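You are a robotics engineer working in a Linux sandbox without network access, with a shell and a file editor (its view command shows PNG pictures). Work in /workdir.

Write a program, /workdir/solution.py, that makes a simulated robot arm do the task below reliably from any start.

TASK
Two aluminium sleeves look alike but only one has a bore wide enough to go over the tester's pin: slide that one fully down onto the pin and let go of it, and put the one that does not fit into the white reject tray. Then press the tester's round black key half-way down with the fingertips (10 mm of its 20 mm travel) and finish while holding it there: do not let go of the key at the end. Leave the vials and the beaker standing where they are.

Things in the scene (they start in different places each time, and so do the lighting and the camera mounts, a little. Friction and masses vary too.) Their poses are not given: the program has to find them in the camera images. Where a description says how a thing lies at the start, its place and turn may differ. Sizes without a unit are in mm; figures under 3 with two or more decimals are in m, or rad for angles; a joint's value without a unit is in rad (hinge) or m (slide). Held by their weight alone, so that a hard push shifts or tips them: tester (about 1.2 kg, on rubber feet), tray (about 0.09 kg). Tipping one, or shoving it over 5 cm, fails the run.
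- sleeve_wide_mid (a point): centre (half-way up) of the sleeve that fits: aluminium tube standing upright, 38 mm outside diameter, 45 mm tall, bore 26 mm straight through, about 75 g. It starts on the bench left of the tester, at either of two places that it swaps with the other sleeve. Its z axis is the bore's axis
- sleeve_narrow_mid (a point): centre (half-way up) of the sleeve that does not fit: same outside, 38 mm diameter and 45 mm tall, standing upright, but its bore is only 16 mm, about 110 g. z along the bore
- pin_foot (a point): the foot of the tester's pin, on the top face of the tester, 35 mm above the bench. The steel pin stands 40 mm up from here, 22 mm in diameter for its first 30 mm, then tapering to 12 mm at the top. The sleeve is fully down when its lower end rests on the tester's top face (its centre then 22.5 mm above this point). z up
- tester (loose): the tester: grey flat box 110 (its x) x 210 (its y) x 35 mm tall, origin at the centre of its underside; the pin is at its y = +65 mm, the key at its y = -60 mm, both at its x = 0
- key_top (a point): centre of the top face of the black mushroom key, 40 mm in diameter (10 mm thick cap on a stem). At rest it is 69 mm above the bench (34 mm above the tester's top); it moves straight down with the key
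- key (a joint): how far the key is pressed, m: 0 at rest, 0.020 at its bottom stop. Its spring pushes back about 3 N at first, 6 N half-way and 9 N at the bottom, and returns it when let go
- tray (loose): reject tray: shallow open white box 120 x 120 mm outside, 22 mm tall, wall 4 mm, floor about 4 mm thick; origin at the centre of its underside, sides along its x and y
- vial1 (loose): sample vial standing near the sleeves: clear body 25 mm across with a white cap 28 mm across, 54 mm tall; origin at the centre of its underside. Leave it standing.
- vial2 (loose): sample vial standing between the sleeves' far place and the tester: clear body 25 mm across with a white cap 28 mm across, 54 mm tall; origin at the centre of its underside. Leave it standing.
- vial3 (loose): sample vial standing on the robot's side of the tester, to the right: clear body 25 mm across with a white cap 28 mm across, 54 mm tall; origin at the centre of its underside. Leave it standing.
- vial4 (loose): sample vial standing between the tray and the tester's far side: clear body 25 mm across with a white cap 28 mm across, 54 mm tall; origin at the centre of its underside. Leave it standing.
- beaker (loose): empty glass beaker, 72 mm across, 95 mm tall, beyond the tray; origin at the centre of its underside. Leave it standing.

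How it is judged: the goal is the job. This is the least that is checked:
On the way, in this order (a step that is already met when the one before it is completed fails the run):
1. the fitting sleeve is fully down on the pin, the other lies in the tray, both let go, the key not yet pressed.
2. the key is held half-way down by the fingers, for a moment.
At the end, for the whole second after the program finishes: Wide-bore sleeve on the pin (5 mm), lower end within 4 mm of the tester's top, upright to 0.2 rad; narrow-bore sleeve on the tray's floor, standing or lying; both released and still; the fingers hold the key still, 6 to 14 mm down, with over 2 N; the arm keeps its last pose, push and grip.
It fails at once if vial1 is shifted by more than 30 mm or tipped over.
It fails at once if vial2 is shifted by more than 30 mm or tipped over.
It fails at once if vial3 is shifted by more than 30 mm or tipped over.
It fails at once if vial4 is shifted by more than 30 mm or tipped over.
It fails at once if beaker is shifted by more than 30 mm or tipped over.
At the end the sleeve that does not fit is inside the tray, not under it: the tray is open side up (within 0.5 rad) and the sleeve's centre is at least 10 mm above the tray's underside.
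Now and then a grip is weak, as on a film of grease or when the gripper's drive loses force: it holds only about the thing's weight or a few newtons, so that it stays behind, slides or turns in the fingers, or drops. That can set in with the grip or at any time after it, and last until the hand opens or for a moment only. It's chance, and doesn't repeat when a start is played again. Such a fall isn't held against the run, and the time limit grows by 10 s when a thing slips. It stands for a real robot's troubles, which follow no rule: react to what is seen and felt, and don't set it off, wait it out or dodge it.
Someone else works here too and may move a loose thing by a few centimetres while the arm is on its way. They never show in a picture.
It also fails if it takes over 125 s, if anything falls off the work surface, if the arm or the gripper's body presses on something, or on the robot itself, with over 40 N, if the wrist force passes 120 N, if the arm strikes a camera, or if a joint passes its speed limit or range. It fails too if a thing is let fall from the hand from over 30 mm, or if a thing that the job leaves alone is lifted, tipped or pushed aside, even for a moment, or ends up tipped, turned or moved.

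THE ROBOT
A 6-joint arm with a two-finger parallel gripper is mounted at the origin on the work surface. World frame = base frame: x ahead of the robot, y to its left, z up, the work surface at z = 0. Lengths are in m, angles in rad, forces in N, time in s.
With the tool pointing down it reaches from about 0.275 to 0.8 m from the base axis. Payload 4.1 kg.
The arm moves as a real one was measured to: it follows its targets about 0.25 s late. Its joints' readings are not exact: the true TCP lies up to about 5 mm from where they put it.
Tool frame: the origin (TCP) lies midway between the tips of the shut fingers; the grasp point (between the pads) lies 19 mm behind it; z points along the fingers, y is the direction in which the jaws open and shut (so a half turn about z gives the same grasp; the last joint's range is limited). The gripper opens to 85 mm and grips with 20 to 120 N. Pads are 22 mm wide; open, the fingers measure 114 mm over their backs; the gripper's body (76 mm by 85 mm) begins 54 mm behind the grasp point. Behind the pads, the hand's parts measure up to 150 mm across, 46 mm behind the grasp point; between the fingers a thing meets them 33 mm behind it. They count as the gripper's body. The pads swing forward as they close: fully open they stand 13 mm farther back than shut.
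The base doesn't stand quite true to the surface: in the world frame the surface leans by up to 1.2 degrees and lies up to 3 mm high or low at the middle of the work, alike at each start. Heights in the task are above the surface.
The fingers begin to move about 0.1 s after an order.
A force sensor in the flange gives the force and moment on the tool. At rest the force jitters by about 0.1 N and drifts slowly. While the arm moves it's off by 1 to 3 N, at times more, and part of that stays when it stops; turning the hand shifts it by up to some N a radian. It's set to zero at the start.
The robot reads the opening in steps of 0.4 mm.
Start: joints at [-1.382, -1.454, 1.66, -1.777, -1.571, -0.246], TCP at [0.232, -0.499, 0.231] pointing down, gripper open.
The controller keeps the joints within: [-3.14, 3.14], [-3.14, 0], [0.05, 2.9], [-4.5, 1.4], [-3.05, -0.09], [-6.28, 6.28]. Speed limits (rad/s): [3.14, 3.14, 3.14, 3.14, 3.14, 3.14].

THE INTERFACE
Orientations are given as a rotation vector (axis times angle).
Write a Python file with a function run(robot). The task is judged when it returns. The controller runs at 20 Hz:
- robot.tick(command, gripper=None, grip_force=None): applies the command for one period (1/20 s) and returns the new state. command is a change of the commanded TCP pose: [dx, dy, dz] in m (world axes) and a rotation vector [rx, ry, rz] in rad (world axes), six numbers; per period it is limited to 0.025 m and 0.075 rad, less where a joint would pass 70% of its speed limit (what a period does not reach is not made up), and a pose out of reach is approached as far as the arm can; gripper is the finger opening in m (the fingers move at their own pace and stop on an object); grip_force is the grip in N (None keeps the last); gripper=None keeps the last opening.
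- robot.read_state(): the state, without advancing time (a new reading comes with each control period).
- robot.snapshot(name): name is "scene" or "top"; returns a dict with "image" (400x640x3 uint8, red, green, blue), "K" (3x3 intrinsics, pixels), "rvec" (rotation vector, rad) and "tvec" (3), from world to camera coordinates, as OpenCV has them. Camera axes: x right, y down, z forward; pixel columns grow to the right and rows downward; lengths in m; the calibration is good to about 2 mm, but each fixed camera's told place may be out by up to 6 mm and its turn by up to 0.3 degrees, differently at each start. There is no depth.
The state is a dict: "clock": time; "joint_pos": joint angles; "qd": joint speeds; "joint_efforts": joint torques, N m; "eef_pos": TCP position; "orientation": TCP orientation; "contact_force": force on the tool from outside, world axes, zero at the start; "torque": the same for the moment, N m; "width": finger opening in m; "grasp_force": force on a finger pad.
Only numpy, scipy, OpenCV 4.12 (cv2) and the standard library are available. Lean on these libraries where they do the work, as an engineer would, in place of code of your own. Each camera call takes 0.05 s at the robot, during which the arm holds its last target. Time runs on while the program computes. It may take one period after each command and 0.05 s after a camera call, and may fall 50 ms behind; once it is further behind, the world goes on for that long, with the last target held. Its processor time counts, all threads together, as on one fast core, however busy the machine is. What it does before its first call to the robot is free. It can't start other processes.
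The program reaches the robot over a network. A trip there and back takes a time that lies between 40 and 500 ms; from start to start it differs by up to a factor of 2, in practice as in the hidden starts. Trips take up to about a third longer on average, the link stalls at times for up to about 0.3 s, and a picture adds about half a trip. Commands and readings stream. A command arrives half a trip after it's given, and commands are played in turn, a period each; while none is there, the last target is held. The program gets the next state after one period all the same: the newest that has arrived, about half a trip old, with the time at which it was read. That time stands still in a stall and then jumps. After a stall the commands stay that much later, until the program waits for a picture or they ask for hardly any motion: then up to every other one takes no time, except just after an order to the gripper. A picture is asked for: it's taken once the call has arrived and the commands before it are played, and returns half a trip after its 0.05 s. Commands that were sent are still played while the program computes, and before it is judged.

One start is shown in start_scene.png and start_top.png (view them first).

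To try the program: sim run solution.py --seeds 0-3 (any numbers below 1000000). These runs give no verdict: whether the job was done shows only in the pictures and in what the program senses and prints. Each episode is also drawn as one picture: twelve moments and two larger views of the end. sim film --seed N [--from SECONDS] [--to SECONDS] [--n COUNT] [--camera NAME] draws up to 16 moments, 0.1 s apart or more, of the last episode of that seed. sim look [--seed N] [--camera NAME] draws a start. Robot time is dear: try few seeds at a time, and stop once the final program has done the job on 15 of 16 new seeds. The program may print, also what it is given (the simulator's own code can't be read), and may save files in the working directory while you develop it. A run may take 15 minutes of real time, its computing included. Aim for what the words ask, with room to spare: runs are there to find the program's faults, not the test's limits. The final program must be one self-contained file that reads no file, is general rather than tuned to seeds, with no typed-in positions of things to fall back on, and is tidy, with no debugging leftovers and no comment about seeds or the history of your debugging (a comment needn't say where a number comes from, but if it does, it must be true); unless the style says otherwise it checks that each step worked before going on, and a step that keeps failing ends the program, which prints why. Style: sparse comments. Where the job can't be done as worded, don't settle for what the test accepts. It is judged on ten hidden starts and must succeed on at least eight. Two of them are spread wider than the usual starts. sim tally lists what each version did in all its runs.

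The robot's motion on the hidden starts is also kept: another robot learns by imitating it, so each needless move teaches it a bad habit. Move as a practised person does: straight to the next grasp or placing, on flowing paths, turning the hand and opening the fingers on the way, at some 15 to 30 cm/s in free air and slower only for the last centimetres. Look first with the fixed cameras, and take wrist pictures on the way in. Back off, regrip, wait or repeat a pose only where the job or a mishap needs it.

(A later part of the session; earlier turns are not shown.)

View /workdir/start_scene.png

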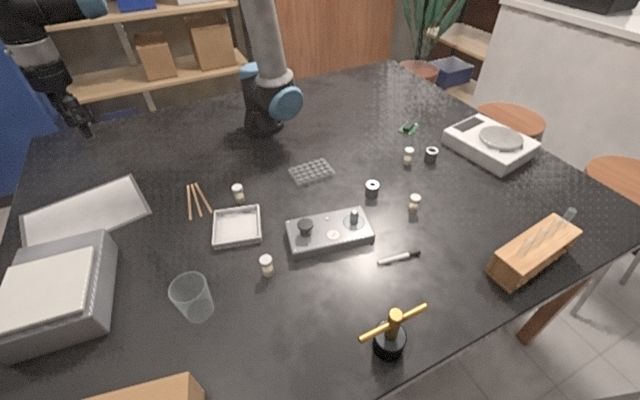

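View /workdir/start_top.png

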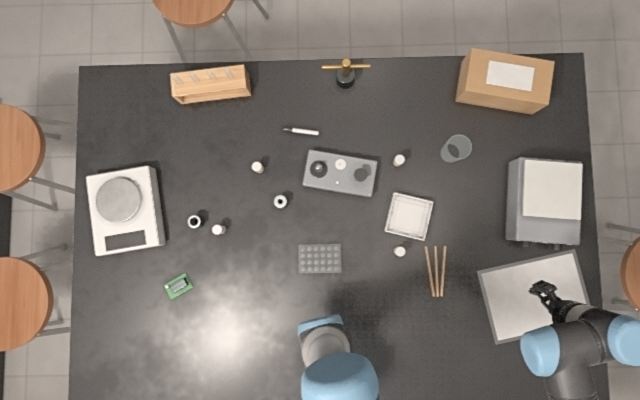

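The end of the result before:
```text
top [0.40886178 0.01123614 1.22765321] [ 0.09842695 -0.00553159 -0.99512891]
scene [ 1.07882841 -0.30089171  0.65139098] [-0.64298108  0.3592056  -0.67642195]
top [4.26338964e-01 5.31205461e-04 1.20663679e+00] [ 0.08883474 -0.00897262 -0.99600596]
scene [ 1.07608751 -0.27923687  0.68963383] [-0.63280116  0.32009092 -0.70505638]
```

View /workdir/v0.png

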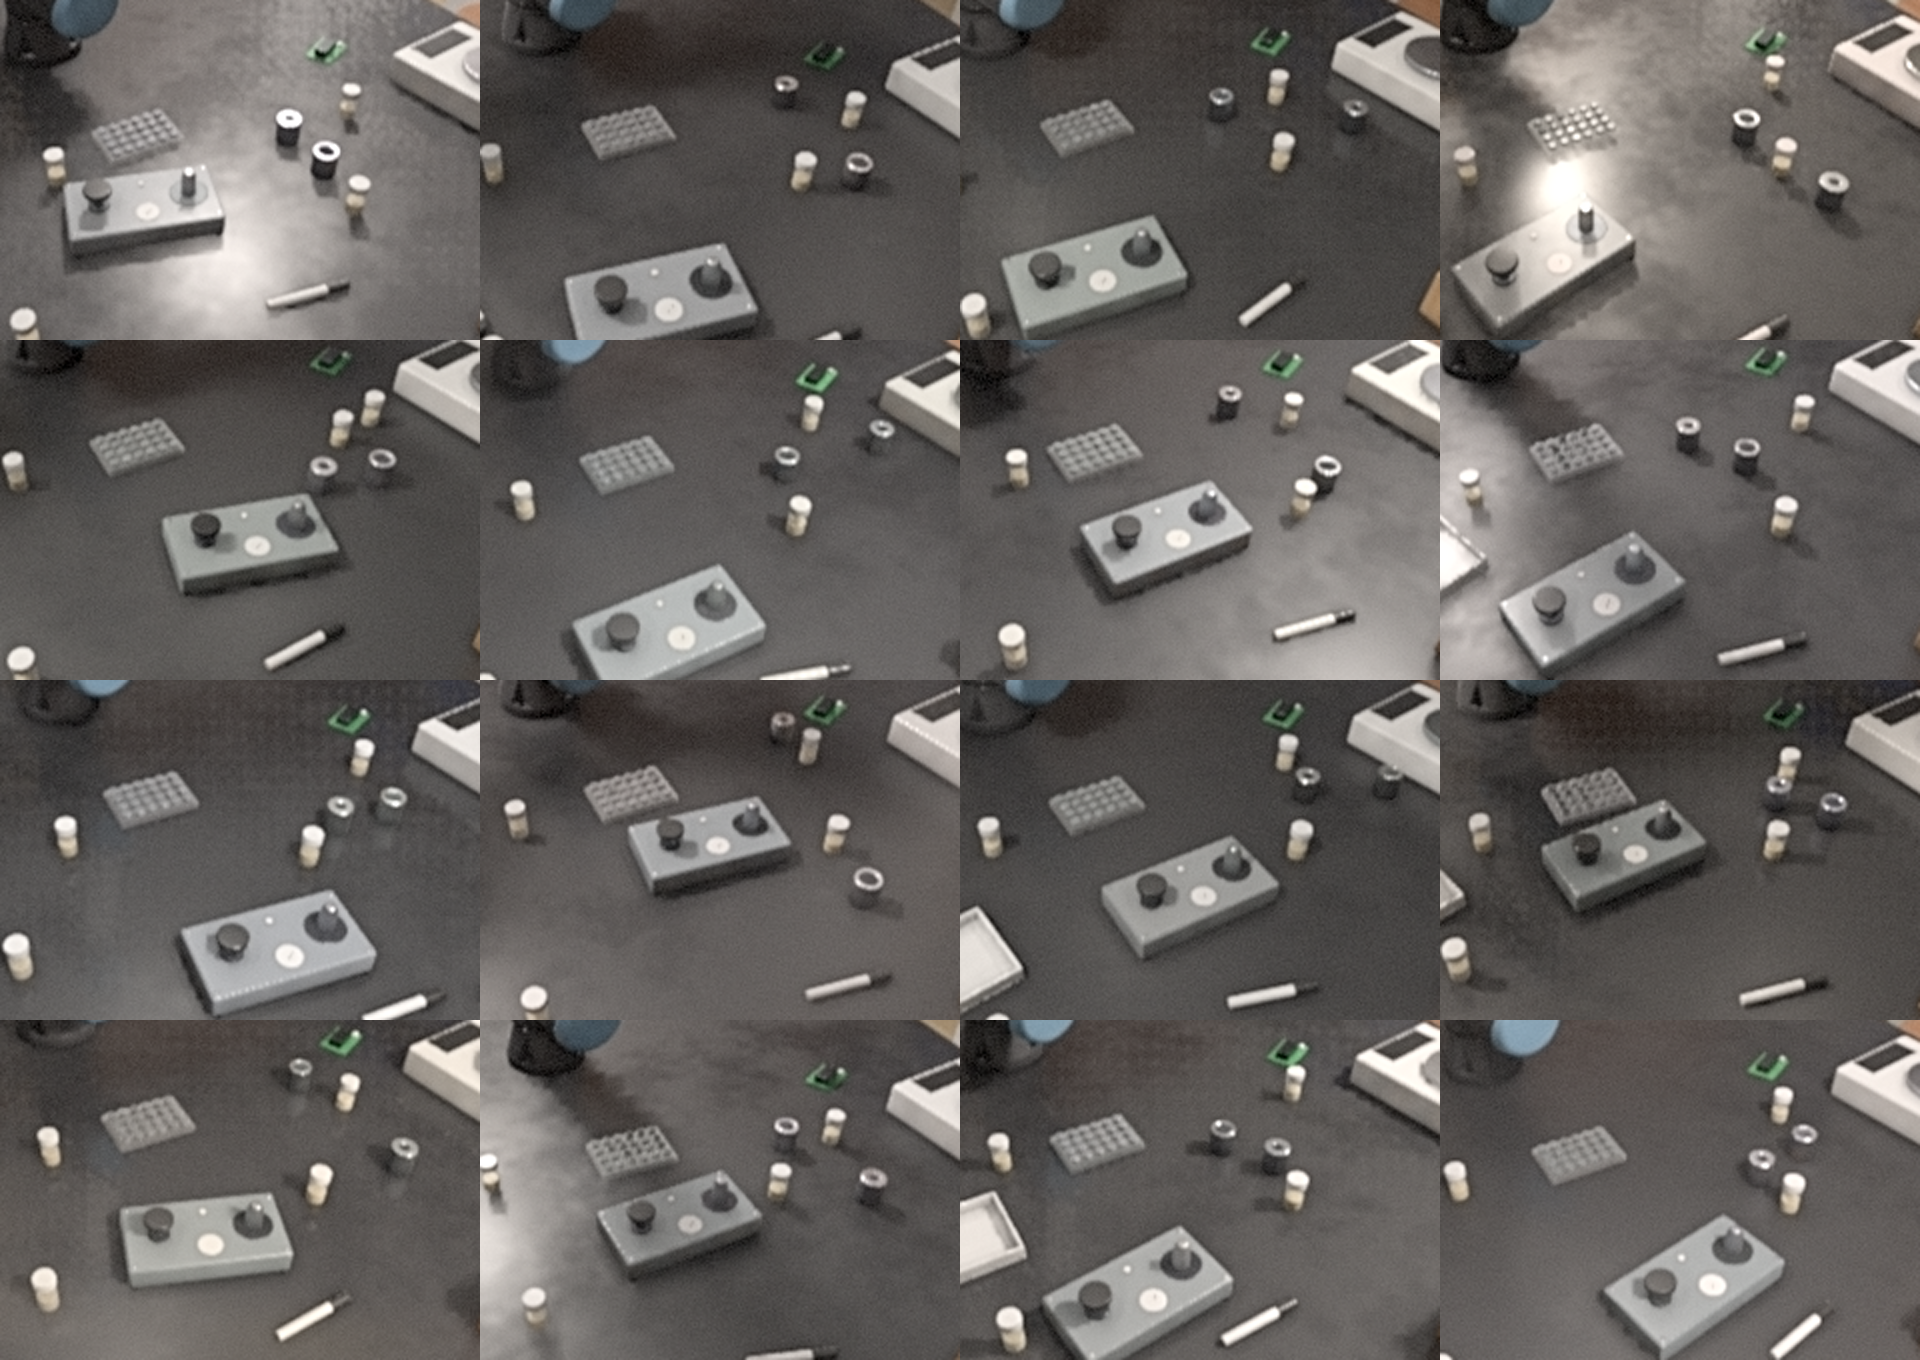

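```bash
cd /workdir; cat > per.py <<'E'
import cv2
import numpy as np
from scipy import ndimage
cv2.setNumThreads(1)

class View:
    def __init__(self, shot):
        self.rgb = shot["image"]
        self.grey = cv2.cvtColor(self.rgb, cv2.COLOR_RGB2GRAY).astype(np.float32)
        self.K = np.asarray(shot["K"], float)
        self.R = cv2.Rodrigues(np.asarray(shot["rvec"], float))[0]
        self.t = np.asarray(shot["tvec"], float).ravel()
        self.eye = -self.R.T @ self.t
    def project(self, p):
        q = (np.asarray(p) @ self.R.T + self.t) @ self.K.T
        return q[..., :2] / q[..., 2:]
    def plan(self, centre, half, z, step, yaw=0.0, image=None):
        n = np.round(np.broadcast_to(half, 2) / step).astype(int)
        c, s = np.cos(yaw) * step, np.sin(yaw) * step
        A = np.array([[-s, c, 0], [c, s, 0], [0, 0, z]])
        A[:2, 2] = np.asarray(centre[:2]) - A[:2, :2] @ n[::-1]
        M = self.R @ A; M[:, 2] += self.t
        im = cv2.warpPerspective(self.grey if image is None else image, self.K @ M, tuple(2 * n[::-1] + 1), flags=cv2.INTER_CUBIC | cv2.WARP_INVERSE_MAP, borderMode=cv2.BORDER_REPLICATE)
        return im, A
E
python3 -c "
from per import *
import pickle
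o=[]
for k in range(2):
  d=pickle.load(open(f'd/{k:03d}.pkl','rb'))
  v=View(d['top'][0]); im,A=v.plan((0.55,0),(0.15,0.18),0.035,0.0004,image=v.rgb); o.append(im)
cv2.imwrite('v.png',np.hstack(o)[...,::-1])
"
```

View /workdir/v.png

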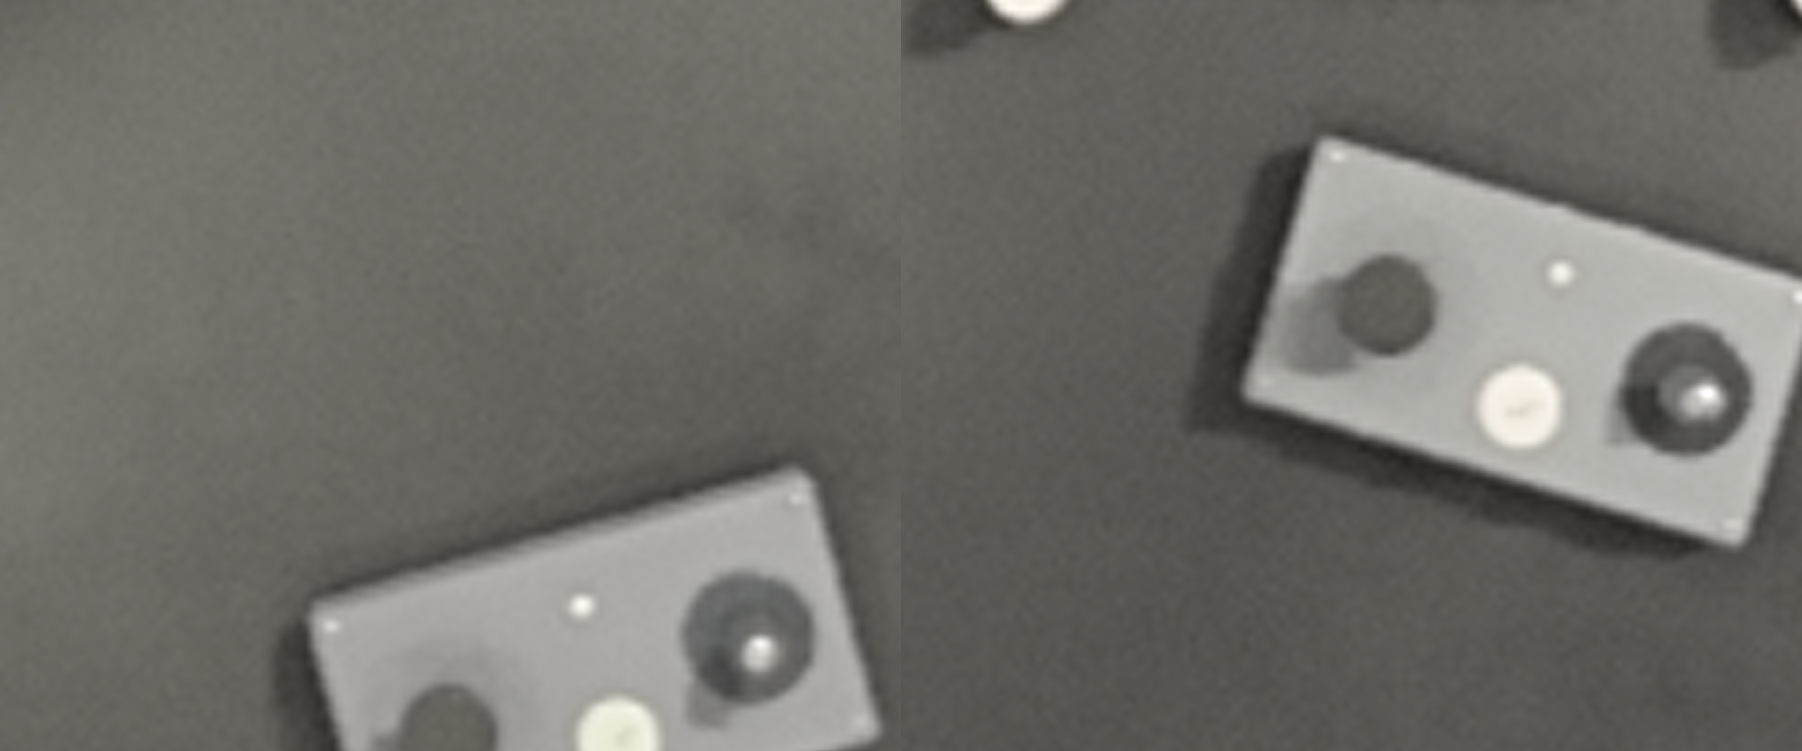

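```bash
cd /workdir; cat > per.py <<'E'
import cv2
import numpy as np
from scipy import ndimage, optimize
cv2.setNumThreads(1)

def turn(yaw):
    c, s = np.cos(yaw), np.sin(yaw)
    return np.array([[c, -s, 0], [s, c, 0], [0, 0, 1]])

def circle(x, y, z, radius, sign):
    a = np.linspace(0, 2 * np.pi, max(12, int(radius * 2400)), endpoint=False)
    n = np.c_[np.cos(a), np.sin(a), 0 * a]
    return np.c_[[x, y, z] + radius * n, -sign * n]

def rectangle(hx, hy, z, sign):
    rows = []
    for s in (-1, 1):
        rows += [(s * hx, y, z, -s * sign, 0, 0) for y in np.linspace(0.006 - hy, hy - 0.006, int(hy * 450))]
        rows += [(x, s * hy, z, 0, -s * sign, 0) for x in np.linspace(0.006 - hx, hx - 0.006, int(hx * 450))]
    return np.array(rows)

WIDE = np.vstack([circle(0, 0, .045, .019, 1), circle(0, 0, .045, .013, -1)])
NARROW = np.vstack([circle(0, 0, .045, .019, 1), circle(0, 0, .045, .008, -1)])
VIAL = circle(0, 0, .054, .014, 1)
TRAY = rectangle(.06, .06, .022, 1)
TESTER = np.vstack([rectangle(.055, .105, .035, 1), circle(0, .065, .035, .026, -1), circle(.025, 0, .036, .017, 1),
   circle(-.03, 0, .037, .005, 1), circle(0, -.06, .069, .02, -1)])

class View:
    def __init__(self, shot):
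        self.rgb = shot["image"]
        self.grey = np.log(cv2.cvtColor(self.rgb, cv2.COLOR_RGB2GRAY).astype(np.float32) + 20)
        self.K = np.asarray(shot["K"], float)
        self.R = cv2.Rodrigues(np.asarray(shot["rvec"], float))[0]
        self.t = np.asarray(shot["tvec"], float).ravel()
        self.eye = -self.R.T @ self.t
    def project(self, p):
        q = (np.asarray(p) @ self.R.T + self.t) @ self.K.T
        return q[..., :2] / q[..., 2:]
    def sample(self, p):
        uv = self.project(p).astype(np.float32)
        return cv2.remap(self.grey, uv[..., 0], uv[..., 1], cv2.INTER_CUBIC, borderMode=cv2.BORDER_REPLICATE)
    def grid(self, centre, half, z, step):
        nx, ny = np.round(np.broadcast_to(half, 2) / step).astype(int)
        g = np.mgrid[-nx:nx + 1, -ny:ny + 1].transpose(1, 2, 0) * step + centre[:2]
        return np.dstack([g, np.full(g.shape[:2], z)])

    def search(self, model, centre, half, yaws=(0.0,), step=0.002, count=1, lift=0.0):
        """Best matches (x, y, yaw) of an edge model to the image's gradient directions."""
        z = model[0, 2] + lift
        m = int(np.hypot(*model[:, :2].T).max() / step) + 3
        grid = self.grid(centre, np.add(half, m * step), z, step)
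        plan = self.sample(grid)
        g = np.dstack([cv2.Sobel(plan, -1, 0, 1), cv2.Sobel(plan, -1, 1, 0)]) / np.float32(8 * step)
        g /= np.hypot(g[..., :1], g[..., 1:]) + 25
        eye = self.eye - [*centre[:2], lift]
        maps = []
        for yaw in yaws:
            p, n = model[:, :3] @ turn(yaw).T, model[:, 3:] @ turn(yaw).T
            p = p + (eye - p) * (z - lift - p[:, 2:]) / (eye[2] - p[:, 2:])
            ij = np.clip(np.round(p[:, :2] / step).astype(int) + m, 0, 2 * m)
            mask = np.zeros((2 * m + 1, 2 * m + 1, 2), np.float32)
            np.add.at(mask, tuple(ij.T), n[:, :2] / len(n))
            maps.append(cv2.matchTemplate(g, mask, cv2.TM_CCORR))
        best, score = np.argmax(maps, 0), np.max(maps, 0)
        found = []
        for _ in range(count):
            i, j = np.unravel_index(score.argmax(), score.shape)
            found.append(np.array([*grid[i + m, j + m, :2], yaws[best[i, j]]]))
            cv2.circle(score, (int(j), int(i)), int(0.02 / step), -1, -1)
        return found

    def edges(self, model, pose, lift=0.0):
        """Offset along its normal and contrast of the image edge nearest each model point."""
        p = model[:, :3] @ turn(pose[2]).T + [*pose[:2], lift]
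        n = model[:, 3:] @ turn(pose[2]).T
        s = np.arange(-12, 13) * 0.0005
        profile = self.sample(p[:, None] + s[:, None] * n[:, None])
        rise, s = profile[:, 6:] - profile[:, :-6], s[3:-3]
        w = np.maximum(rise - 0.6 * rise.max(1, keepdims=True), 0) + 1e-9
        return p, n, w @ s / w.sum(1), rise[:, len(s) // 2], rise.max(1)

    def refine(self, model, pose, lift=0.0):
        pose = np.array(pose, float)
        for _ in range(6):
            p, n, d, _, peak = self.edges(model, pose, lift)
            w = np.tanh(np.maximum(peak, 0) / 0.15) ** 2 / (1 + (d / 0.001) ** 2)
            r = p[:, :2] - pose[:2]
            J = np.c_[n[:, :2], r[:, 0] * n[:, 1] - r[:, 1] * n[:, 0]]
            pose += np.linalg.solve(J.T * w @ J + np.diag([1e-2, 1e-2, 1e-4]), J.T @ (w * d))
        return pose, np.tanh(self.edges(model, pose, lift)[3] / 0.15).mean()

    def find(self, model, centre, half, yaws=(0.0,), step=0.002, count=3, lift=0.0):
        fits = [self.refine(model, p, lift) for p in self.search(model, centre, half, yaws, step, count, lift)]
        return sorted(fits, key=lambda f: -f[1])
E
cat > t1.py <<'E'
from per import *
import pickle,time
d=pickle.load(open('d/000.pkl','rb'))['top'][0]
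C=np.array([.52,0]);H=(.3,.5)
for s in range(100,160):
    v=View(dict(d,image=cv2.imread(f'L/top_{s}.png')[...,::-1].copy()))
    t=time.process_time();o=''
    for m,y,st,c in ((WIDE,(0,),.002,3),(NARROW,(0,),.002,3),(VIAL,(0,),.002,8),(TRAY,np.arange(-.75,.8,.1),.004,2),(TESTER,np.arange(-1,1.01,.08),.004,2)):
        f=v.find(m,C,H,y,st,c)
        o+=' | '+str(np.round(f[0][0],2)[:2 if len(y)==1 else 3])+' '.join(f'{x[1]:.2f}' for x in f)
    print(s,o,round(time.process_time()-t,2))
E
python3 t1.py
```

```text
100  | [0.55 0.28]0.99 0.64 0.47 | [0.46 0.27]1.00 0.92 0.46 | [ 0.38 -0.09]0.99 0.97 0.95 0.92 0.59 0.53 0.52 0.51 | [ 0.5  -0.37  0.24]0.76 0.40 | [ 0.51 -0.01 -0.28]0.87 0.33 0.3
101  | [0.61 0.3 ]1.00 0.66 0.47 | [0.4  0.31]1.00 0.95 0.58 | [ 0.37 -0.19]0.96 0.95 0.90 0.80 0.70 0.61 0.57 0.50 | [ 0.71 -0.02 -0.15]0.75 0.29 | [ 0.7  -0.07 -0.14]0.76 0.28 0.32
102  | [0.41 0.27]1.00 0.62 0.45 | [0.54 0.44]1.00 0.99 0.40 | [ 0.38 -0.17]1.00 0.98 0.94 0.90 0.61 0.50 0.49 0.49 | [ 0.58 -0.32  0.04]0.73 0.45 | [ 0.63 -0.06 -0.12]0.84 0.31 0.29
103  | [0.5  0.29]1.00 0.62 0.47 | [0.5  0.29]0.99 0.99 0.56 | [ 0.4  -0.13]0.98 0.92 0.92 0.86 0.58 0.53 0.52 0.34 | [ 0.41 -0.41  0.06]0.55 0.44 | [ 0.6  -0.09  0.2 ]0.86 0.31 0.3
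104  | [0.59 0.35]1.00 0.65 0.42 | [0.56 0.27]1.00 0.98 0.52 | [ 0.34 -0.14]0.99 0.96 0.87 0.83 0.72 0.55 0.53 0.52 | [ 0.47 -0.29 -0.04]0.77 0.43 | [ 0.62  0.1  -0.26]0.86 0.30 0.31
105  | [0.49 0.25]1.00 0.62 0.51 | [0.5  0.43]1.00 0.89 0.26 | [0.4  0.37]0.98 0.97 0.94 0.94 0.62 0.55 0.51 0.49 | [ 0.43 -0.37 -0.05]0.48 0.43 | [ 0.67 -0.07 -0.03]0.74 0.26 0.29
106  | [0.57 0.31]0.97 0.58 0.48 | [0.35 0.29]0.99 0.94 0.44 | [ 0.35 -0.09]0.99 0.99 0.93 0.91 0.59 0.53 0.53 0.52 | [ 0.5  -0.37 -0.17]0.53 0.46 | [ 0.56  0.04 -0.02]0.86 0.32 0.29
107  | [0.52 0.27]1.00 0.62 0.43 | [0.52 0.27]1.00 1.00 0.40 | [ 0.39 -0.11]0.99 0.94 0.91 0.91 0.64 0.60 0.50 0.45 | [ 0.48 -0.22  0.27]0.92 0.45 | [ 0.64 -0.05  0.12]0.88 0.31 0.29
108  | [0.53 0.36]0.99 0.64 0.47 | [0.51 0.27]0.99 0.98 0.47 | [0.55 0.19]0.98 0.96 0.95 0.94 0.59 0.54 0.50 0.47 | [ 0.67  0.   -0.12]0.49 0.32 | [ 0.68  0.05 -0.14]0.62 0.30 0.29
109  | [0.7  0.25]1.00 0.63 0.48 | [0.34 0.37]1.00 0.93 0.53 | [ 0.36 -0.12]0.99 0.94 0.92 0.86 0.79 0.53 0.51 0.50 | [ 0.46 -0.38 -0.05]0.87 0.44 | [ 0.52  0.11 -0.14]0.89 0.32 0.29
110  | [0.54 0.45]1.00 0.62 0.48 | [0.48 0.33]1.00 0.97 0.45 | [ 0.35 -0.15]0.99 0.98 0.93 0.91 0.57 0.55 0.51 0.39 | [ 0.53 -0.27  0.11]0.85 0.46 | [ 0.58  0.05 -0.02]0.89 0.32 0.29
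111  | [0.55 0.36]1.00 0.62 0.53 | [0.48 0.31]1.00 0.99 0.54 | [ 0.38 -0.13]0.99 0.98 0.87 0.86 0.65 0.55 0.52 0.51 | [ 0.43 -0.26  0.27]0.98 0.54 | [0.49 0.04 0.09]0.92 0.30 0.29
112  | [0.38 0.33]1.00 0.62 0.50 | [0.62 0.35]0.99 0.99 0.53 | [0.62 0.2 ]0.99 0.96 0.93 0.90 0.56 0.53 0.50 0.50 | [ 0.64  0.06 -0.32]0.68 0.38 | [ 0.62  0.01 -0.33]0.84 0.26 0.29
113  | [0.42 0.27]1.00 0.63 0.44 | [0.57 0.32]1.00 0.98 0.41 | [ 0.33 -0.2 ]0.97 0.96 0.93 0.93 0.63 0.57 0.54 0.51 | [ 0.53 -0.39 -0.23]0.83 0.44 | [0.52 0.03 0.05]0.89 0.28 0.29
114  | [0.47 0.21]1.00 0.63 0.47 | [0.55 0.26]1.00 0.99 0.60 | [0.41 0.4 ]0.98 0.97 0.90 0.89 0.71 0.63 0.60 0.49 | [ 0.67 -0.    0.09]0.76 0.75 | [ 0.67 -0.05  0.1 ]0.76 0.26 0.29
115  | [0.53 0.36]1.00 0.64 0.45 | [0.55 0.27]0.99 0.96 0.50 | [0.62 0.27]0.95 0.94 0.93 0.90 0.54 0.51 0.45 0.45 | [0.68 0.11 0.19]0.71 0.39 | [0.69 0.06 0.19]0.71 0.31 0.29
116  | [0.53 0.25]1.00 0.59 0.46 | [0.49 0.38]1.00 0.96 0.55 | [0.38 0.39]0.98 0.94 0.93 0.91 0.58 0.51 0.51 0.48 | [0.62 0.09 0.28]0.68 0.58 | [0.63 0.04 0.28]0.73 0.30 0.36
117  | [0.48 0.41]1.00 0.63 0.48 | [0.45 0.29]1.00 0.98 0.50 | [ 0.65 -0.24]0.98 0.98 0.92 0.92 0.55 0.55 0.52 0.45 | [ 0.42 -0.34 -0.08]0.84 0.46 | [ 0.56 -0.06 -0.1 ]0.89 0.33 0.32
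118  | [0.55 0.21]0.99 0.57 0.46 | [0.5  0.34]1.00 0.99 0.51 | [0.41 0.4 ]0.98 0.96 0.94 0.87 0.58 0.55 0.52 0.51 | [ 0.48 -0.41  0.23]0.47 0.41 | [ 0.56  0.01 -0.17]0.87 0.30 0.31
119  | [0.47 0.41]1.00 0.64 0.52 | [0.44 0.18]1.00 0.93 0.29 | [ 0.41 -0.16]0.97 0.95 0.94 0.93 0.69 0.57 0.53 0.49 | [ 0.53  0.06 -0.23]0.43 0.24 | [ 0.54  0.11 -0.23]0.88 0.32 0.31
120  | [0.58 0.32]1.00 0.63 0.40 | [0.42 0.23]1.00 0.97 0.49 | [ 0.33 -0.16]0.98 0.97 0.93 0.86 0.78 0.58 0.55 0.51 | [ 0.5  -0.25 -0.08]0.99 0.49 | [0.64 0.05 0.08]0.87 0.30 0.31
121  | [0.5  0.42]1.00 0.61 0.48 | [0.51 0.24]1.00 0.97 0.52 | [0.59 0.26]0.97 0.97 0.95 0.94 0.59 0.56 0.52 0.50 | [ 0.45 -0.4  -0.07]0.78 0.38 | [ 0.6  -0.02  0.04]0.86 0.28 0.31
122  | [0.38 0.34]1.00 0.59 0.45 | [0.66 0.26]0.99 0.94 0.24 | [0.44 0.35]0.99 0.99 0.96 0.94 0.62 0.59 0.49 0.43 | [ 0.54 -0.25 -0.25]0.93 0.46 | [ 0.65  0.06 -0.17]0.73 0.27 0.31
123  | [0.44 0.2 ]1.00 0.59 0.45 | [0.44 0.2 ]1.00 1.00 0.46 | [0.46 0.44]0.99 0.99 0.98 0.94 0.64 0.60 0.52 0.48 | [ 0.42 -0.2  -0.15]0.88 0.46 | [ 0.55  0.04 -0.21]0.85 0.29 0.31
124  | [0.4  0.34]1.00 0.65 0.46 | [0.5  0.32]1.00 0.97 0.48 | [ 0.35 -0.21]0.99 0.99 0.93 0.89 0.53 0.52 0.52 0.51 | [ 0.49 -0.28  0.03]0.68 0.53 | [0.67 0.02 0.13]0.85 0.34 0.31
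125  | [0.46 0.41]0.92 0.57 0.44 | [0.46 0.41]0.91 0.84 0.46 | [0.6  0.19]0.99 0.97 0.91 0.90 0.65 0.61 0.55 0.48 | [ 0.7  -0.02 -0.19]0.60 0.46 | [ 0.7   0.03 -0.2 ]0.85 0.30 0.3
126  | [0.58 0.32]1.00 0.63 0.44 | [0.58 0.32]1.00 1.00 0.50 | [0.62 0.24]0.99 0.98 0.97 0.96 0.54 0.54 0.53 0.50 | [ 0.53 -0.35  0.25]0.80 0.44 | [0.63 0.04 0.28]0.82 0.29 0.3
127  | [0.52 0.36]1.00 0.64 0.47 | [0.35 0.24]1.00 0.98 0.26 | [0.55 0.24]0.99 0.98 0.98 0.94 0.58 0.53 0.49 0.48 | [ 0.46 -0.36  0.08]0.98 0.47 | [ 0.62  0.06 -0.03]0.79 0.29 0.34
128  | [0.49 0.36]1.00 0.66 0.39 | [0.57 0.36]1.00 0.94 0.47 | [ 0.38 -0.11]0.99 0.96 0.94 0.93 0.62 0.60 0.56 0.56 | [ 0.54 -0.38  0.02]0.95 0.41 | [ 0.56 -0.05  0.16]0.90 0.29 0.31
129  | [0.37 0.21]1.00 0.63 0.39 | [0.44 0.29]1.00 0.97 0.52 | [ 0.37 -0.22]0.97 0.95 0.95 0.88 0.83 0.57 0.54 0.51 | [ 0.46 -0.4  -0.04]0.71 0.43 | [ 0.59 -0.09  0.24]0.92 0.34 0.29
130  | [0.53 0.36]0.99 0.60 0.46 | [0.41 0.18]1.00 0.97 0.47 | [0.58 0.25]0.98 0.97 0.96 0.92 0.63 0.53 0.52 0.51 | [ 0.42 -0.26 -0.03]0.72 0.47 | [ 0.51  0.02 -0.09]0.86 0.31 0.3
131  | [0.55 0.24]1.00 0.64 0.50 | [0.41 0.3 ]1.00 0.95 0.45 | [ 0.38 -0.08]0.99 0.94 0.91 0.90 0.68 0.56 0.54 0.51 | [ 0.62 -0.11 -0.26]0.62 0.53 | [ 0.63 -0.06 -0.25]0.91 0.31 0.3
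132  | [0.49 0.13]1.00 0.57 0.57 | [0.49 0.13]1.00 0.98 0.30 | [0.53 0.24]0.98 0.97 0.95 0.94 0.57 0.57 0.50 0.48 | [ 0.54 -0.09  0.24]0.41 0.38 | [ 0.53 -0.04  0.23]0.88 0.30 0.3
133  | [0.43 0.24]0.99 0.57 0.44 | [0.48 0.29]1.00 0.99 0.51 | [0.58 0.23]0.99 0.98 0.90 0.89 0.60 0.59 0.53 0.42 | [ 0.52 -0.29  0.24]0.67 0.42 | [0.53 0.08 0.04]0.85 0.29 0.29
134  | [0.46 0.25]1.00 0.64 0.43 | [0.64 0.29]1.00 0.99 0.43 | [ 0.34 -0.08]0.99 0.99 0.92 0.87 0.61 0.60 0.54 0.37 | [ 0.55 -0.22  0.06]0.95 0.45 | [ 0.57 -0.02  0.16]0.90 0.31 0.29
135  | [0.42 0.15]1.00 0.59 0.45 | [0.53 0.43]0.99 0.98 0.50 | [ 0.36 -0.07]1.00 0.98 0.98 0.87 0.62 0.54 0.52 0.46 | [ 0.46 -0.34 -0.04]0.76 0.39 | [0.65 0.1  0.28]0.87 0.31 0.29
136  | [0.5  0.33]1.00 0.64 0.45 | [0.57 0.44]0.99 0.98 0.54 | [ 0.36 -0.11]0.98 0.93 0.89 0.87 0.74 0.70 0.58 0.52 | [ 0.69  0.12 -0.08]0.77 0.37 | [ 0.68  0.07 -0.09]0.74 0.25 0.29
137  | [0.5  0.31]0.99 0.61 0.49 | [0.39 0.26]1.00 0.98 0.44 | [0.62 0.24]0.98 0.97 0.96 0.93 0.62 0.57 0.50 0.49 | [ 0.49 -0.44 -0.09]0.94 0.49 | [ 0.53 -0.05  0.07]0.86 0.28 0.29
138  | [0.56 0.27]0.99 0.64 0.48 | [0.31 0.33]1.00 0.96 0.46 | [ 0.42 -0.08]0.99 0.99 0.98 0.92 0.60 0.60 0.53 0.51 | [ 0.47 -0.24 -0.19]0.82 0.37 | [0.58 0.04 0.26]0.86 0.28 0.28
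139  | [0.56 0.28]0.99 0.63 0.47 | [0.44 0.28]1.00 0.94 0.42 | [0.62 0.23]0.98 0.97 0.94 0.94 0.57 0.54 0.50 0.46 | [ 0.46 -0.4  -0.22]0.90 0.45 | [ 0.58 -0.06 -0.3 ]0.85 0.30 0.28
140  | [0.62 0.26]0.96 0.65 0.48 | [0.47 0.38]0.99 0.89 0.30 | [0.54 0.23]0.98 0.97 0.97 0.95 0.59 0.51 0.50 0.49 | [ 0.48 -0.33 -0.19]0.69 0.47 | [ 0.49  0.05 -0.18]0.82 0.27 0.29
141  | [0.56 0.28]1.00 0.60 0.48 | [0.46 0.23]0.99 0.92 0.53 | [0.45 0.36]0.97 0.97 0.91 0.89 0.88 0.56 0.54 0.52 | [ 0.65  0.1  -0.21]0.77 0.40 | [ 0.64  0.05 -0.21]0.85 0.28 0.29
142  | [0.56 0.42]0.98 0.59 0.44 | [0.46 0.29]0.99 0.89 0.53 | [0.4  0.38]0.97 0.96 0.95 0.85 0.53 0.51 0.48 0.42 | [ 0.65 -0.03  0.27]0.52 0.12 | [ 0.66 -0.07  0.26]0.75 0.27 0.28
143  | [0.49 0.28]1.00 0.65 0.43 | [0.56 0.35]1.00 0.95 0.50 | [ 0.35 -0.12]0.99 0.98 0.89 0.83 0.81 0.57 0.54 0.48 | [ 0.66 -0.02  0.09]0.53 0.44 | [ 0.66 -0.07  0.1 ]0.76 0.29 0.29
144  | [0.54 0.28]1.00 0.64 0.45 | [0.51 0.34]0.99 0.96 0.47 | [ 0.32 -0.08]0.97 0.93 0.92 0.90 0.57 0.54 0.53 0.51 | [ 0.57 -0.23  0.18]0.74 0.45 | [0.55 0.12 0.21]0.85 0.28 0.28
145  | [0.65 0.25]1.00 0.63 0.48 | [0.45 0.21]1.00 0.96 0.52 | [ 0.35 -0.09]0.98 0.98 0.95 0.92 0.68 0.61 0.54 0.51 | [ 0.54 -0.   -0.18]0.53 0.35 | [ 0.53 -0.05 -0.19]0.84 0.32 0.29
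146  | [0.45 0.14]0.99 0.64 0.46 | [0.55 0.33]0.99 0.99 0.34 | [0.56 0.21]0.98 0.96 0.95 0.91 0.58 0.57 0.53 0.41 | [ 0.49 -0.32  0.12]0.57 0.53 | [ 0.51 -0.02 -0.11]0.87 0.29 0.28
147  | [0.39 0.28]1.00 0.63 0.45 | [0.6  0.38]1.00 0.99 0.53 | [ 0.38 -0.15]0.99 0.98 0.94 0.93 0.62 0.60 0.56 0.52 | [ 0.5  -0.3   0.11]0.93 0.45 | [0.52 0.1  0.02]0.88 0.33 0.28
148  | [0.46 0.21]1.00 0.62 0.46 | [0.63 0.25]1.00 1.00 0.39 | [ 0.31 -0.09]0.98 0.98 0.94 0.86 0.63 0.53 0.53 0.50 | [ 0.49 -0.36 -0.16]0.86 0.49 | [ 0.59 -0.04  0.11]0.88 0.33 0.28
149  | [0.36 0.29]1.00 0.62 0.45 | [0.52 0.29]1.00 0.98 0.49 | [ 0.34 -0.15]0.99 0.98 0.95 0.89 0.56 0.55 0.54 0.38 | [ 0.45 -0.41  0.26]0.87 0.46 | [ 0.58 -0.01  0.11]0.91 0.32 0.29
150  | [0.53 0.37]0.99 0.63 0.46 | [0.42 0.19]0.98 0.96 0.53 | [ 0.37 -0.17]0.95 0.95 0.94 0.88 0.75 0.55 0.53 0.52 | [ 0.44 -0.38 -0.28]0.58 0.53 | [ 0.58  0.14 -0.14]0.80 0.24 0.28
151  | [0.55 0.18]0.99 0.58 0.47 | [0.63 0.25]1.00 0.97 0.31 | [0.55 0.26]0.98 0.95 0.93 0.85 0.64 0.53 0.48 0.48 | [ 0.51 -0.4   0.19]0.86 0.46 | [ 0.56 -0.12  0.06]0.89 0.31 0.28
152  | [0.62 0.26]1.00 0.65 0.49 | [0.52 0.37]1.00 0.94 0.45 | [0.66 0.16]0.99 0.98 0.97 0.92 0.56 0.56 0.53 0.41 | [ 0.59 -0.19 -0.07]0.90 0.37 | [0.54 0.07 0.03]0.87 0.27 0.28
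153  | [0.65 0.31]1.00 0.61 0.44 | [0.43 0.16]1.00 0.88 0.44 | [ 0.37 -0.14]0.99 0.97 0.97 0.94 0.60 0.53 0.51 0.51 | [ 0.46 -0.3   0.01]0.99 0.44 | [0.56 0.1  0.18]0.88 0.29 0.28
154  | [0.44 0.25]1.00 0.63 0.45 | [0.62 0.33]0.99 0.97 0.46 | [ 0.32 -0.13]0.99 0.99 0.88 0.83 0.63 0.57 0.53 0.52 | [ 0.44 -0.23  0.19]0.93 0.48 | [ 0.6   0.05 -0.22]0.91 0.29 0.28
155  | [0.41 0.32]0.99 0.67 0.47 | [0.59 0.33]1.00 0.97 0.25 | [ 0.62 -0.23]0.97 0.96 0.96 0.92 0.51 0.51 0.49 0.47 | [ 0.52 -0.29  0.19]0.57 0.47 | [0.64 0.   0.05]0.76 0.28 0.28
156  | [0.43 0.26]1.00 0.61 0.44 | [0.38 0.15]1.00 0.99 0.46 | [ 0.34 -0.13]0.99 0.99 0.90 0.87 0.62 0.57 0.56 0.50 | [ 0.44 -0.31  0.02]0.97 0.51 | [ 0.62  0.1  -0.06]0.86 0.31 0.28
157  | [0.46 0.48]0.76 0.61 0.44 | [0.47 0.21]0.99 0.81 0.49 | [0.46 0.41]0.98 0.98 0.95 0.91 0.69 0.63 0.59 0.53 | [ 0.45 -0.24  0.11]0.64 0.53 | [ 0.66  0.09 -0.22]0.89 0.26 0.28
158  | [0.46 0.39]0.98 0.59 0.42 | [0.5  0.29]0.99 0.96 0.36 | [0.52 0.23]0.99 0.98 0.94 0.92 0.56 0.51 0.46 0.46 | [ 0.46 -0.34  0.23]0.47 0.46 | [0.64 0.05 0.04]0.82 0.30 0.28
159  | [0.53 0.42]1.00 0.62 0.48 | [0.45 0.29]1.00 0.99 0.47 | [ 0.35 -0.15]0.99 0.98 0.97 0.95 0.64 0.57 0.54 0.51 | [ 0.51 -0.4   0.24]0.85 0.28 | [ 0.51 -0.05 -0.13]0.86 0.29 0.28
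```

```bash
cd /workdir; cat > t2.py <<'E'
from per import *
import pickle,time
d=pickle.load(open('d/000.pkl','rb'))['top'][0]
C=np.array([.52,0]);H=(.3,.5)
R=[];ims=[]
for s in range(100,160):
    v=View(dict(d,image=cv2.imread(f'L/top_{s}.png')[...,::-1].copy()))
    p,sc=v.find(TESTER,C,H,np.arange(-1,1.01,.08),.004,1)[0]
    r=[]
    for x,y,z,rad,sg in ((0, .065, .035, .026, -1),(.025, 0, .036, .017, 1),(-.03, 0, .037, .005, 1),(0, -.06, .069, .02, -1)):
        c=p[:2]+turn(p[2])[:2,:2]@[x,y]; m=circle(0,0,z,rad,sg)
        q,_=v.refine(m,[*c,0]); r+=list(turn(p[2])[:2,:2].T@(q[:2]-p[:2]))+[rad-sg*np.median(v.edges(m,q)[2])]
    R.append(r)
    g=v.grid(np.zeros(2),(.07,.12),.035,.0005)@turn(p[2]).T+[*p[:2],0]; ims.append(v.sample(g))
print(np.round(np.mean(R,0)*1e3,1),np.round(np.std(R,0)*1e3,1),sep='\n')
ims=[cv2.imread(f'L/top_{s}.png')[130:260,360:510] for s in (101,102,103,105,106,108,118,119,132,142,146,158)]
cv2.imwrite('v.png',cv2.resize(np.vstack([np.hstack(ims[i*4:i*4+4]) for i in range(3)]),None,fx=3,fy=3,interpolation=cv2.INTER_CUBIC))
E
python3 t2.py
```

View /workdir/v.png

```text
[  0.2  64.9  26.5  26.5   2.4  16.5 -30.    2.    4.1  -0.9 -61.   19.8]
[0.4 0.5 0.4 0.6 0.8 0.3 0.8 0.7 0.2 1.  1.4 0.4]
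```

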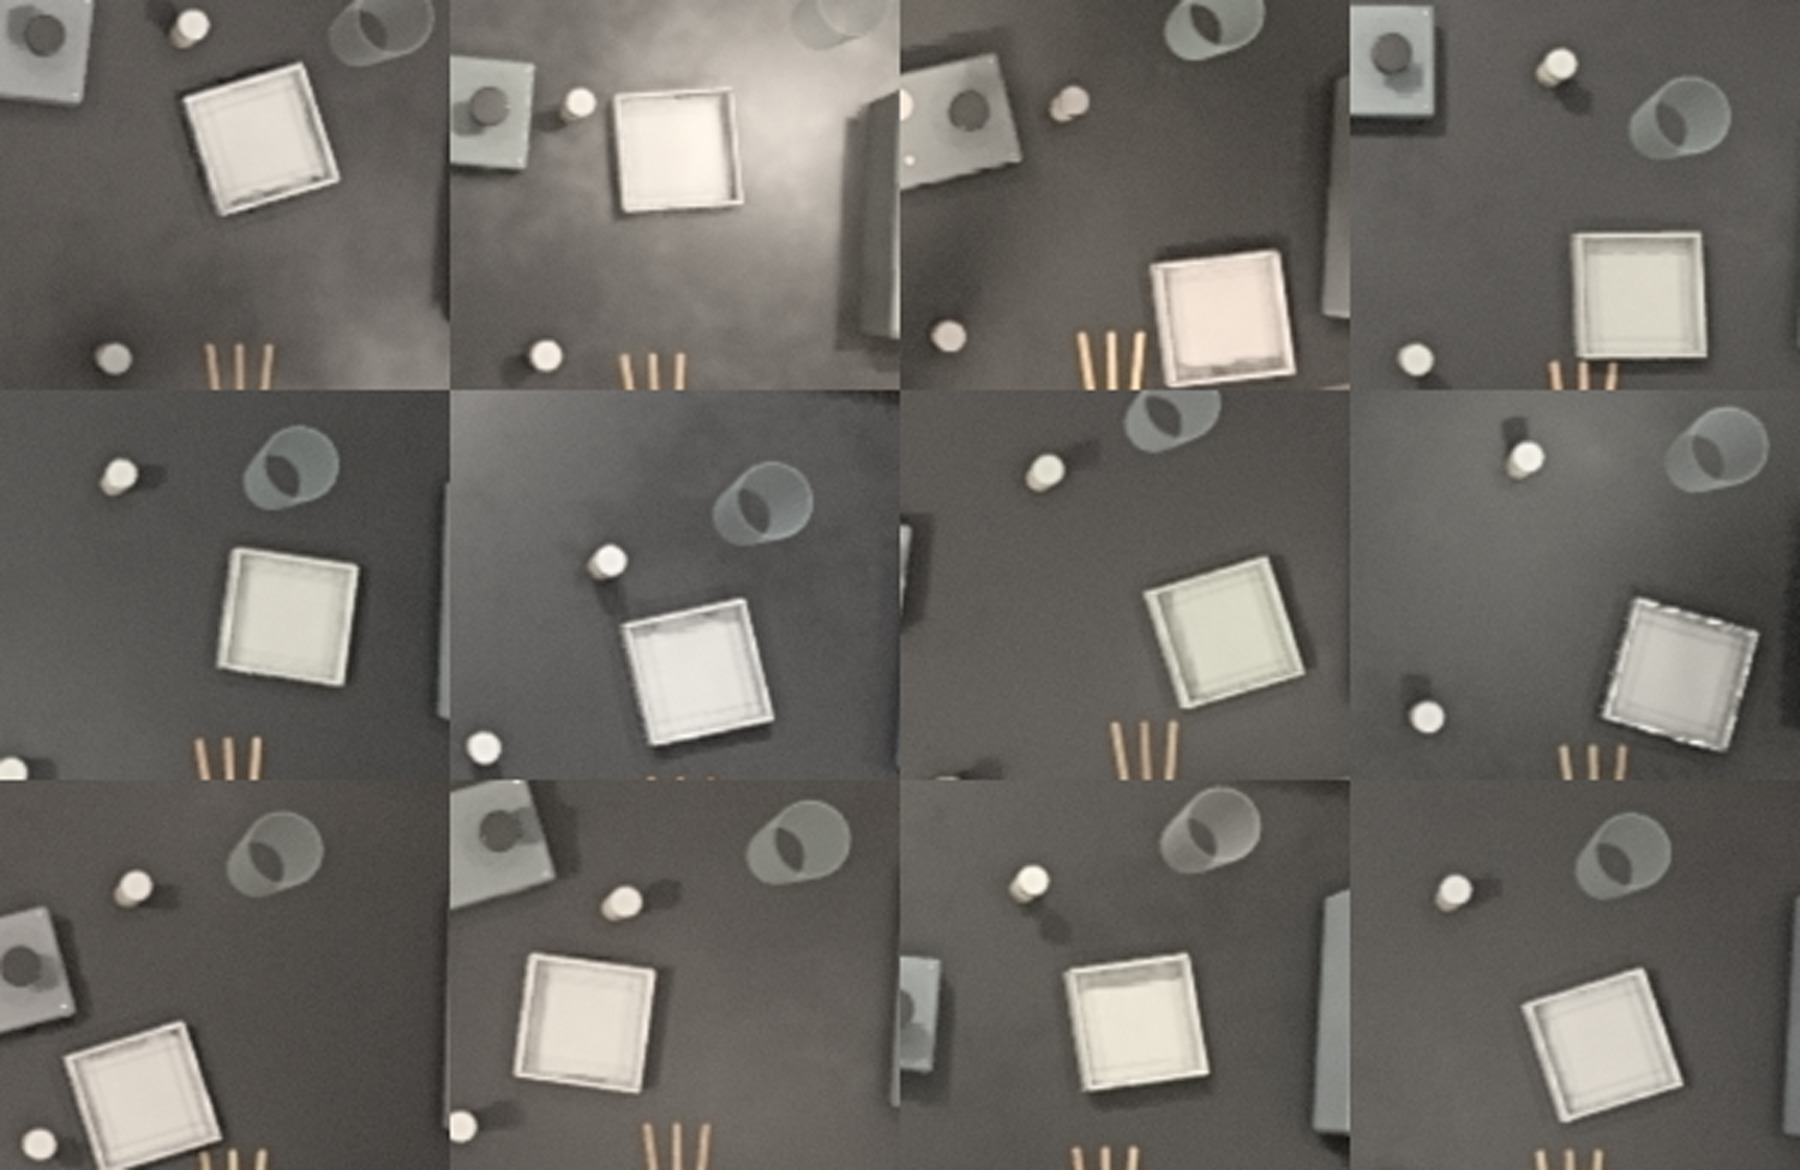

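```bash
cd /workdir; python3 - <<'E'
s=open('per.py').read()
s=s.replace("np.log(cv2.cvtColor(self.rgb, cv2.COLOR_RGB2GRAY).astype(np.float32) + 20)","cv2.cvtColor(self.rgb, cv2.COLOR_RGB2GRAY).astype(np.float32) + 20")
s=s.replace("plan = self.sample(grid)\n","plan = np.log(np.maximum(self.sample(grid), 20))\n")
s=s.replace("rise, s = profile[:, 6:] - profile[:, :-6], s[3:-3]","rise, s = (profile[:, 6:] - profile[:, :-6]) / profile.mean(1, keepdims=True), s[3:-3]")
s=s.replace("circle(.025, 0, .036, .017, 1)","circle(.0265, .002, .036, .016, 1)").replace("circle(-.03, 0, .037, .005, 1)","circle(-.03, .002, .037, .004, 1)")
s+='''
    def tray(self, centre, half):
        """Pose of the tray and its match, from its white silhouette."""
        step, m = 0.003, 34
        grid = self.grid(centre, np.add(half, m * step), 0.022, step)
        plan = self.sample(grid)
        eye = self.eye[:2] - centre[:2]
        best = (None, -1)
        for yaw in np.arange(-0.75, 0.8, 0.1):
            rim = 0.06 * np.array([[1, 1], [1, -1], [-1, -1], [-1, 1]]) @ turn(yaw)[:2, :2].T
            base = rim + (eye - rim) * 0.012 / self.eye[2]
            hull = cv2.convexHull(np.int32((np.vstack([rim, base])[:, ::-1] / step + m) * 16))
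            shape = cv2.fillConvexPoly(np.zeros((2 * m + 1,) * 2, np.uint8), hull, 1, shift=4)
            ring = cv2.dilate(shape, np.ones((9, 9))) - shape
            score = cv2.matchTemplate(np.log(np.maximum(plan, 20)), np.float32(shape / shape.sum() - ring / ring.sum()), cv2.TM_CCORR)
            _, peak, _, (j, i) = cv2.minMaxLoc(score)
            if peak > best[1]:
                best = np.array([*grid[i + m, j + m, :2], yaw]), peak
        return best
'''
open('per.py','w').write(s)
E
python3 t2.py; cat > t3.py <<'E'
from per import *
import pickle,time
d=pickle.load(open('d/000.pkl','rb'))['top'][0]
for s in range(100,160):
    v=View(dict(d,image=cv2.imread(f'L/top_{s}.png')[...,::-1].copy()))
    t=time.process_time();p,sc=v.tray(np.array([.5,-.28]),(.2,.22));t=time.process_time()-t
    print(s,p.round(2),round(sc,2),round(t,2),end=' ; ')
E
python3 t3.py
```

```text
[  0.3  65.1  26.8  26.6   2.6  16.3 -29.8   2.1   3.9  -0.8 -60.6  20. ]
[0.7 0.7 0.4 0.5 0.5 0.3 0.6 0.6 0.2 0.9 1.1 0.4]
100 [ 0.5  -0.37  0.25] 0.58 0.01 ; 101 [ 0.59 -0.35  0.25] 0.77 0.01 ; 102 [ 0.58 -0.32  0.05] 0.38 0.01 ; 103 [ 0.41 -0.41  0.05] 0.82 0.01 ; 104 [ 0.47 -0.29 -0.05] 0.68 0.01 ; 105 [ 0.43 -0.37 -0.05] 0.73 0.01 ; 106 [ 0.5  -0.37 -0.15] 0.86 0.01 ; 107 [ 0.48 -0.21  0.25] 0.75 0.01 ; 108 [ 0.45 -0.33  0.15] 0.81 0.01 ; 109 [ 0.46 -0.38 -0.05] 0.7 0.01 ; 110 [ 0.53 -0.26  0.05] 0.52 0.01 ; 111 [ 0.43 -0.26  0.25] 0.72 0.01 ; 112 [ 0.48 -0.34 -0.15] 0.82 0.01 ; 113 [ 0.53 -0.39 -0.25] 0.68 0.01 ; 114 [ 0.46 -0.21 -0.05] 0.88 0.01 ; 115 [ 0.51 -0.39 -0.05] 0.8 0.01 ; 116 [ 0.41 -0.42  0.05] 0.57 0.01 ; 117 [ 0.42 -0.33 -0.05] 0.79 0.01 ; 118 [ 0.48 -0.41  0.25] 0.71 0.01 ; 119 [ 0.44 -0.41 -0.35] 0.78 0.01 ; 120 [ 0.5  -0.25 -0.05] 0.74 0.01 ; 121 [ 0.45 -0.4  -0.05] 0.75 0.01 ; 122 [ 0.55 -0.25 -0.25] 0.74 0.01 ; 123 [ 0.42 -0.2  -0.15] 0.81 0.01 ; 124 [ 0.49 -0.28  0.05] 0.59 0.01 ; 125 [ 0.53 -0.42  0.25] 0.71 0.01 ; 126 [ 0.53 -0.36  0.25] 0.8 0.01 ; 127 [ 0.46 -0.36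  0.05] 0.74 0.01 ; 128 [ 0.54 -0.38  0.05] 0.84 0.01 ; 129 [ 0.46 -0.4  -0.05] 0.71 0.01 ; 130 [ 0.42 -0.26 -0.05] 0.85 0.01 ; 131 [ 0.46 -0.28  0.05] 0.67 0.01 ; 132 [ 0.41 -0.23  0.25] 0.82 0.01 ; 133 [ 0.52 -0.29  0.25] 0.86 0.01 ; 134 [ 0.55 -0.22  0.05] 0.67 0.01 ; 135 [ 0.46 -0.34 -0.05] 0.85 0.01 ; 136 [ 0.61 -0.26 -0.15] 0.71 0.01 ; 137 [ 0.48 -0.44 -0.05] 0.82 0.01 ; 138 [ 0.48 -0.24 -0.25] 0.7 0.01 ; 139 [ 0.46 -0.4  -0.25] 0.86 0.01 ; 140 [ 0.48 -0.33 -0.15] 0.83 0.01 ; 141 [ 0.45 -0.45 -0.15] 0.72 0.01 ; 142 [ 0.49 -0.22 -0.15] 0.73 0.01 ; 143 [ 0.56 -0.32 -0.25] 0.5 0.01 ; 144 [ 0.57 -0.23  0.15] 0.65 0.01 ; 145 [ 0.57 -0.28  0.15] 0.7 0.01 ; 146 [ 0.49 -0.32  0.15] 0.82 0.01 ; 147 [ 0.51 -0.3   0.05] 0.53 0.01 ; 148 [ 0.48 -0.36 -0.15] 0.75 0.01 ; 149 [ 0.45 -0.41  0.25] 0.59 0.01 ; 150 [ 0.44 -0.38 -0.25] 0.64 0.01 ; 151 [ 0.51 -0.4   0.15] 0.85 0.01 ; 152 [ 0.59 -0.19 -0.05] 0.72 0.01 ; 153 [ 0.46 -0.3   0.05] 0.7 0.01 ; 154 [ 0.44 -0.23  0.15] 0.83 0.01 ; 155 [ 0.52 -0.29  0.15] 0.74 0.01 ; 156 [ 0.44 -0.31  0.05] 0.59 0.01 ; 157 [ 0.45 -0.25  0.15] 0.84 0.01 ; 158 [ 0.46 -0.34  0.25] 0.74 0.01 ; 159 [ 0.51 -0.4   0.25] 0.87 0.01 ;
```

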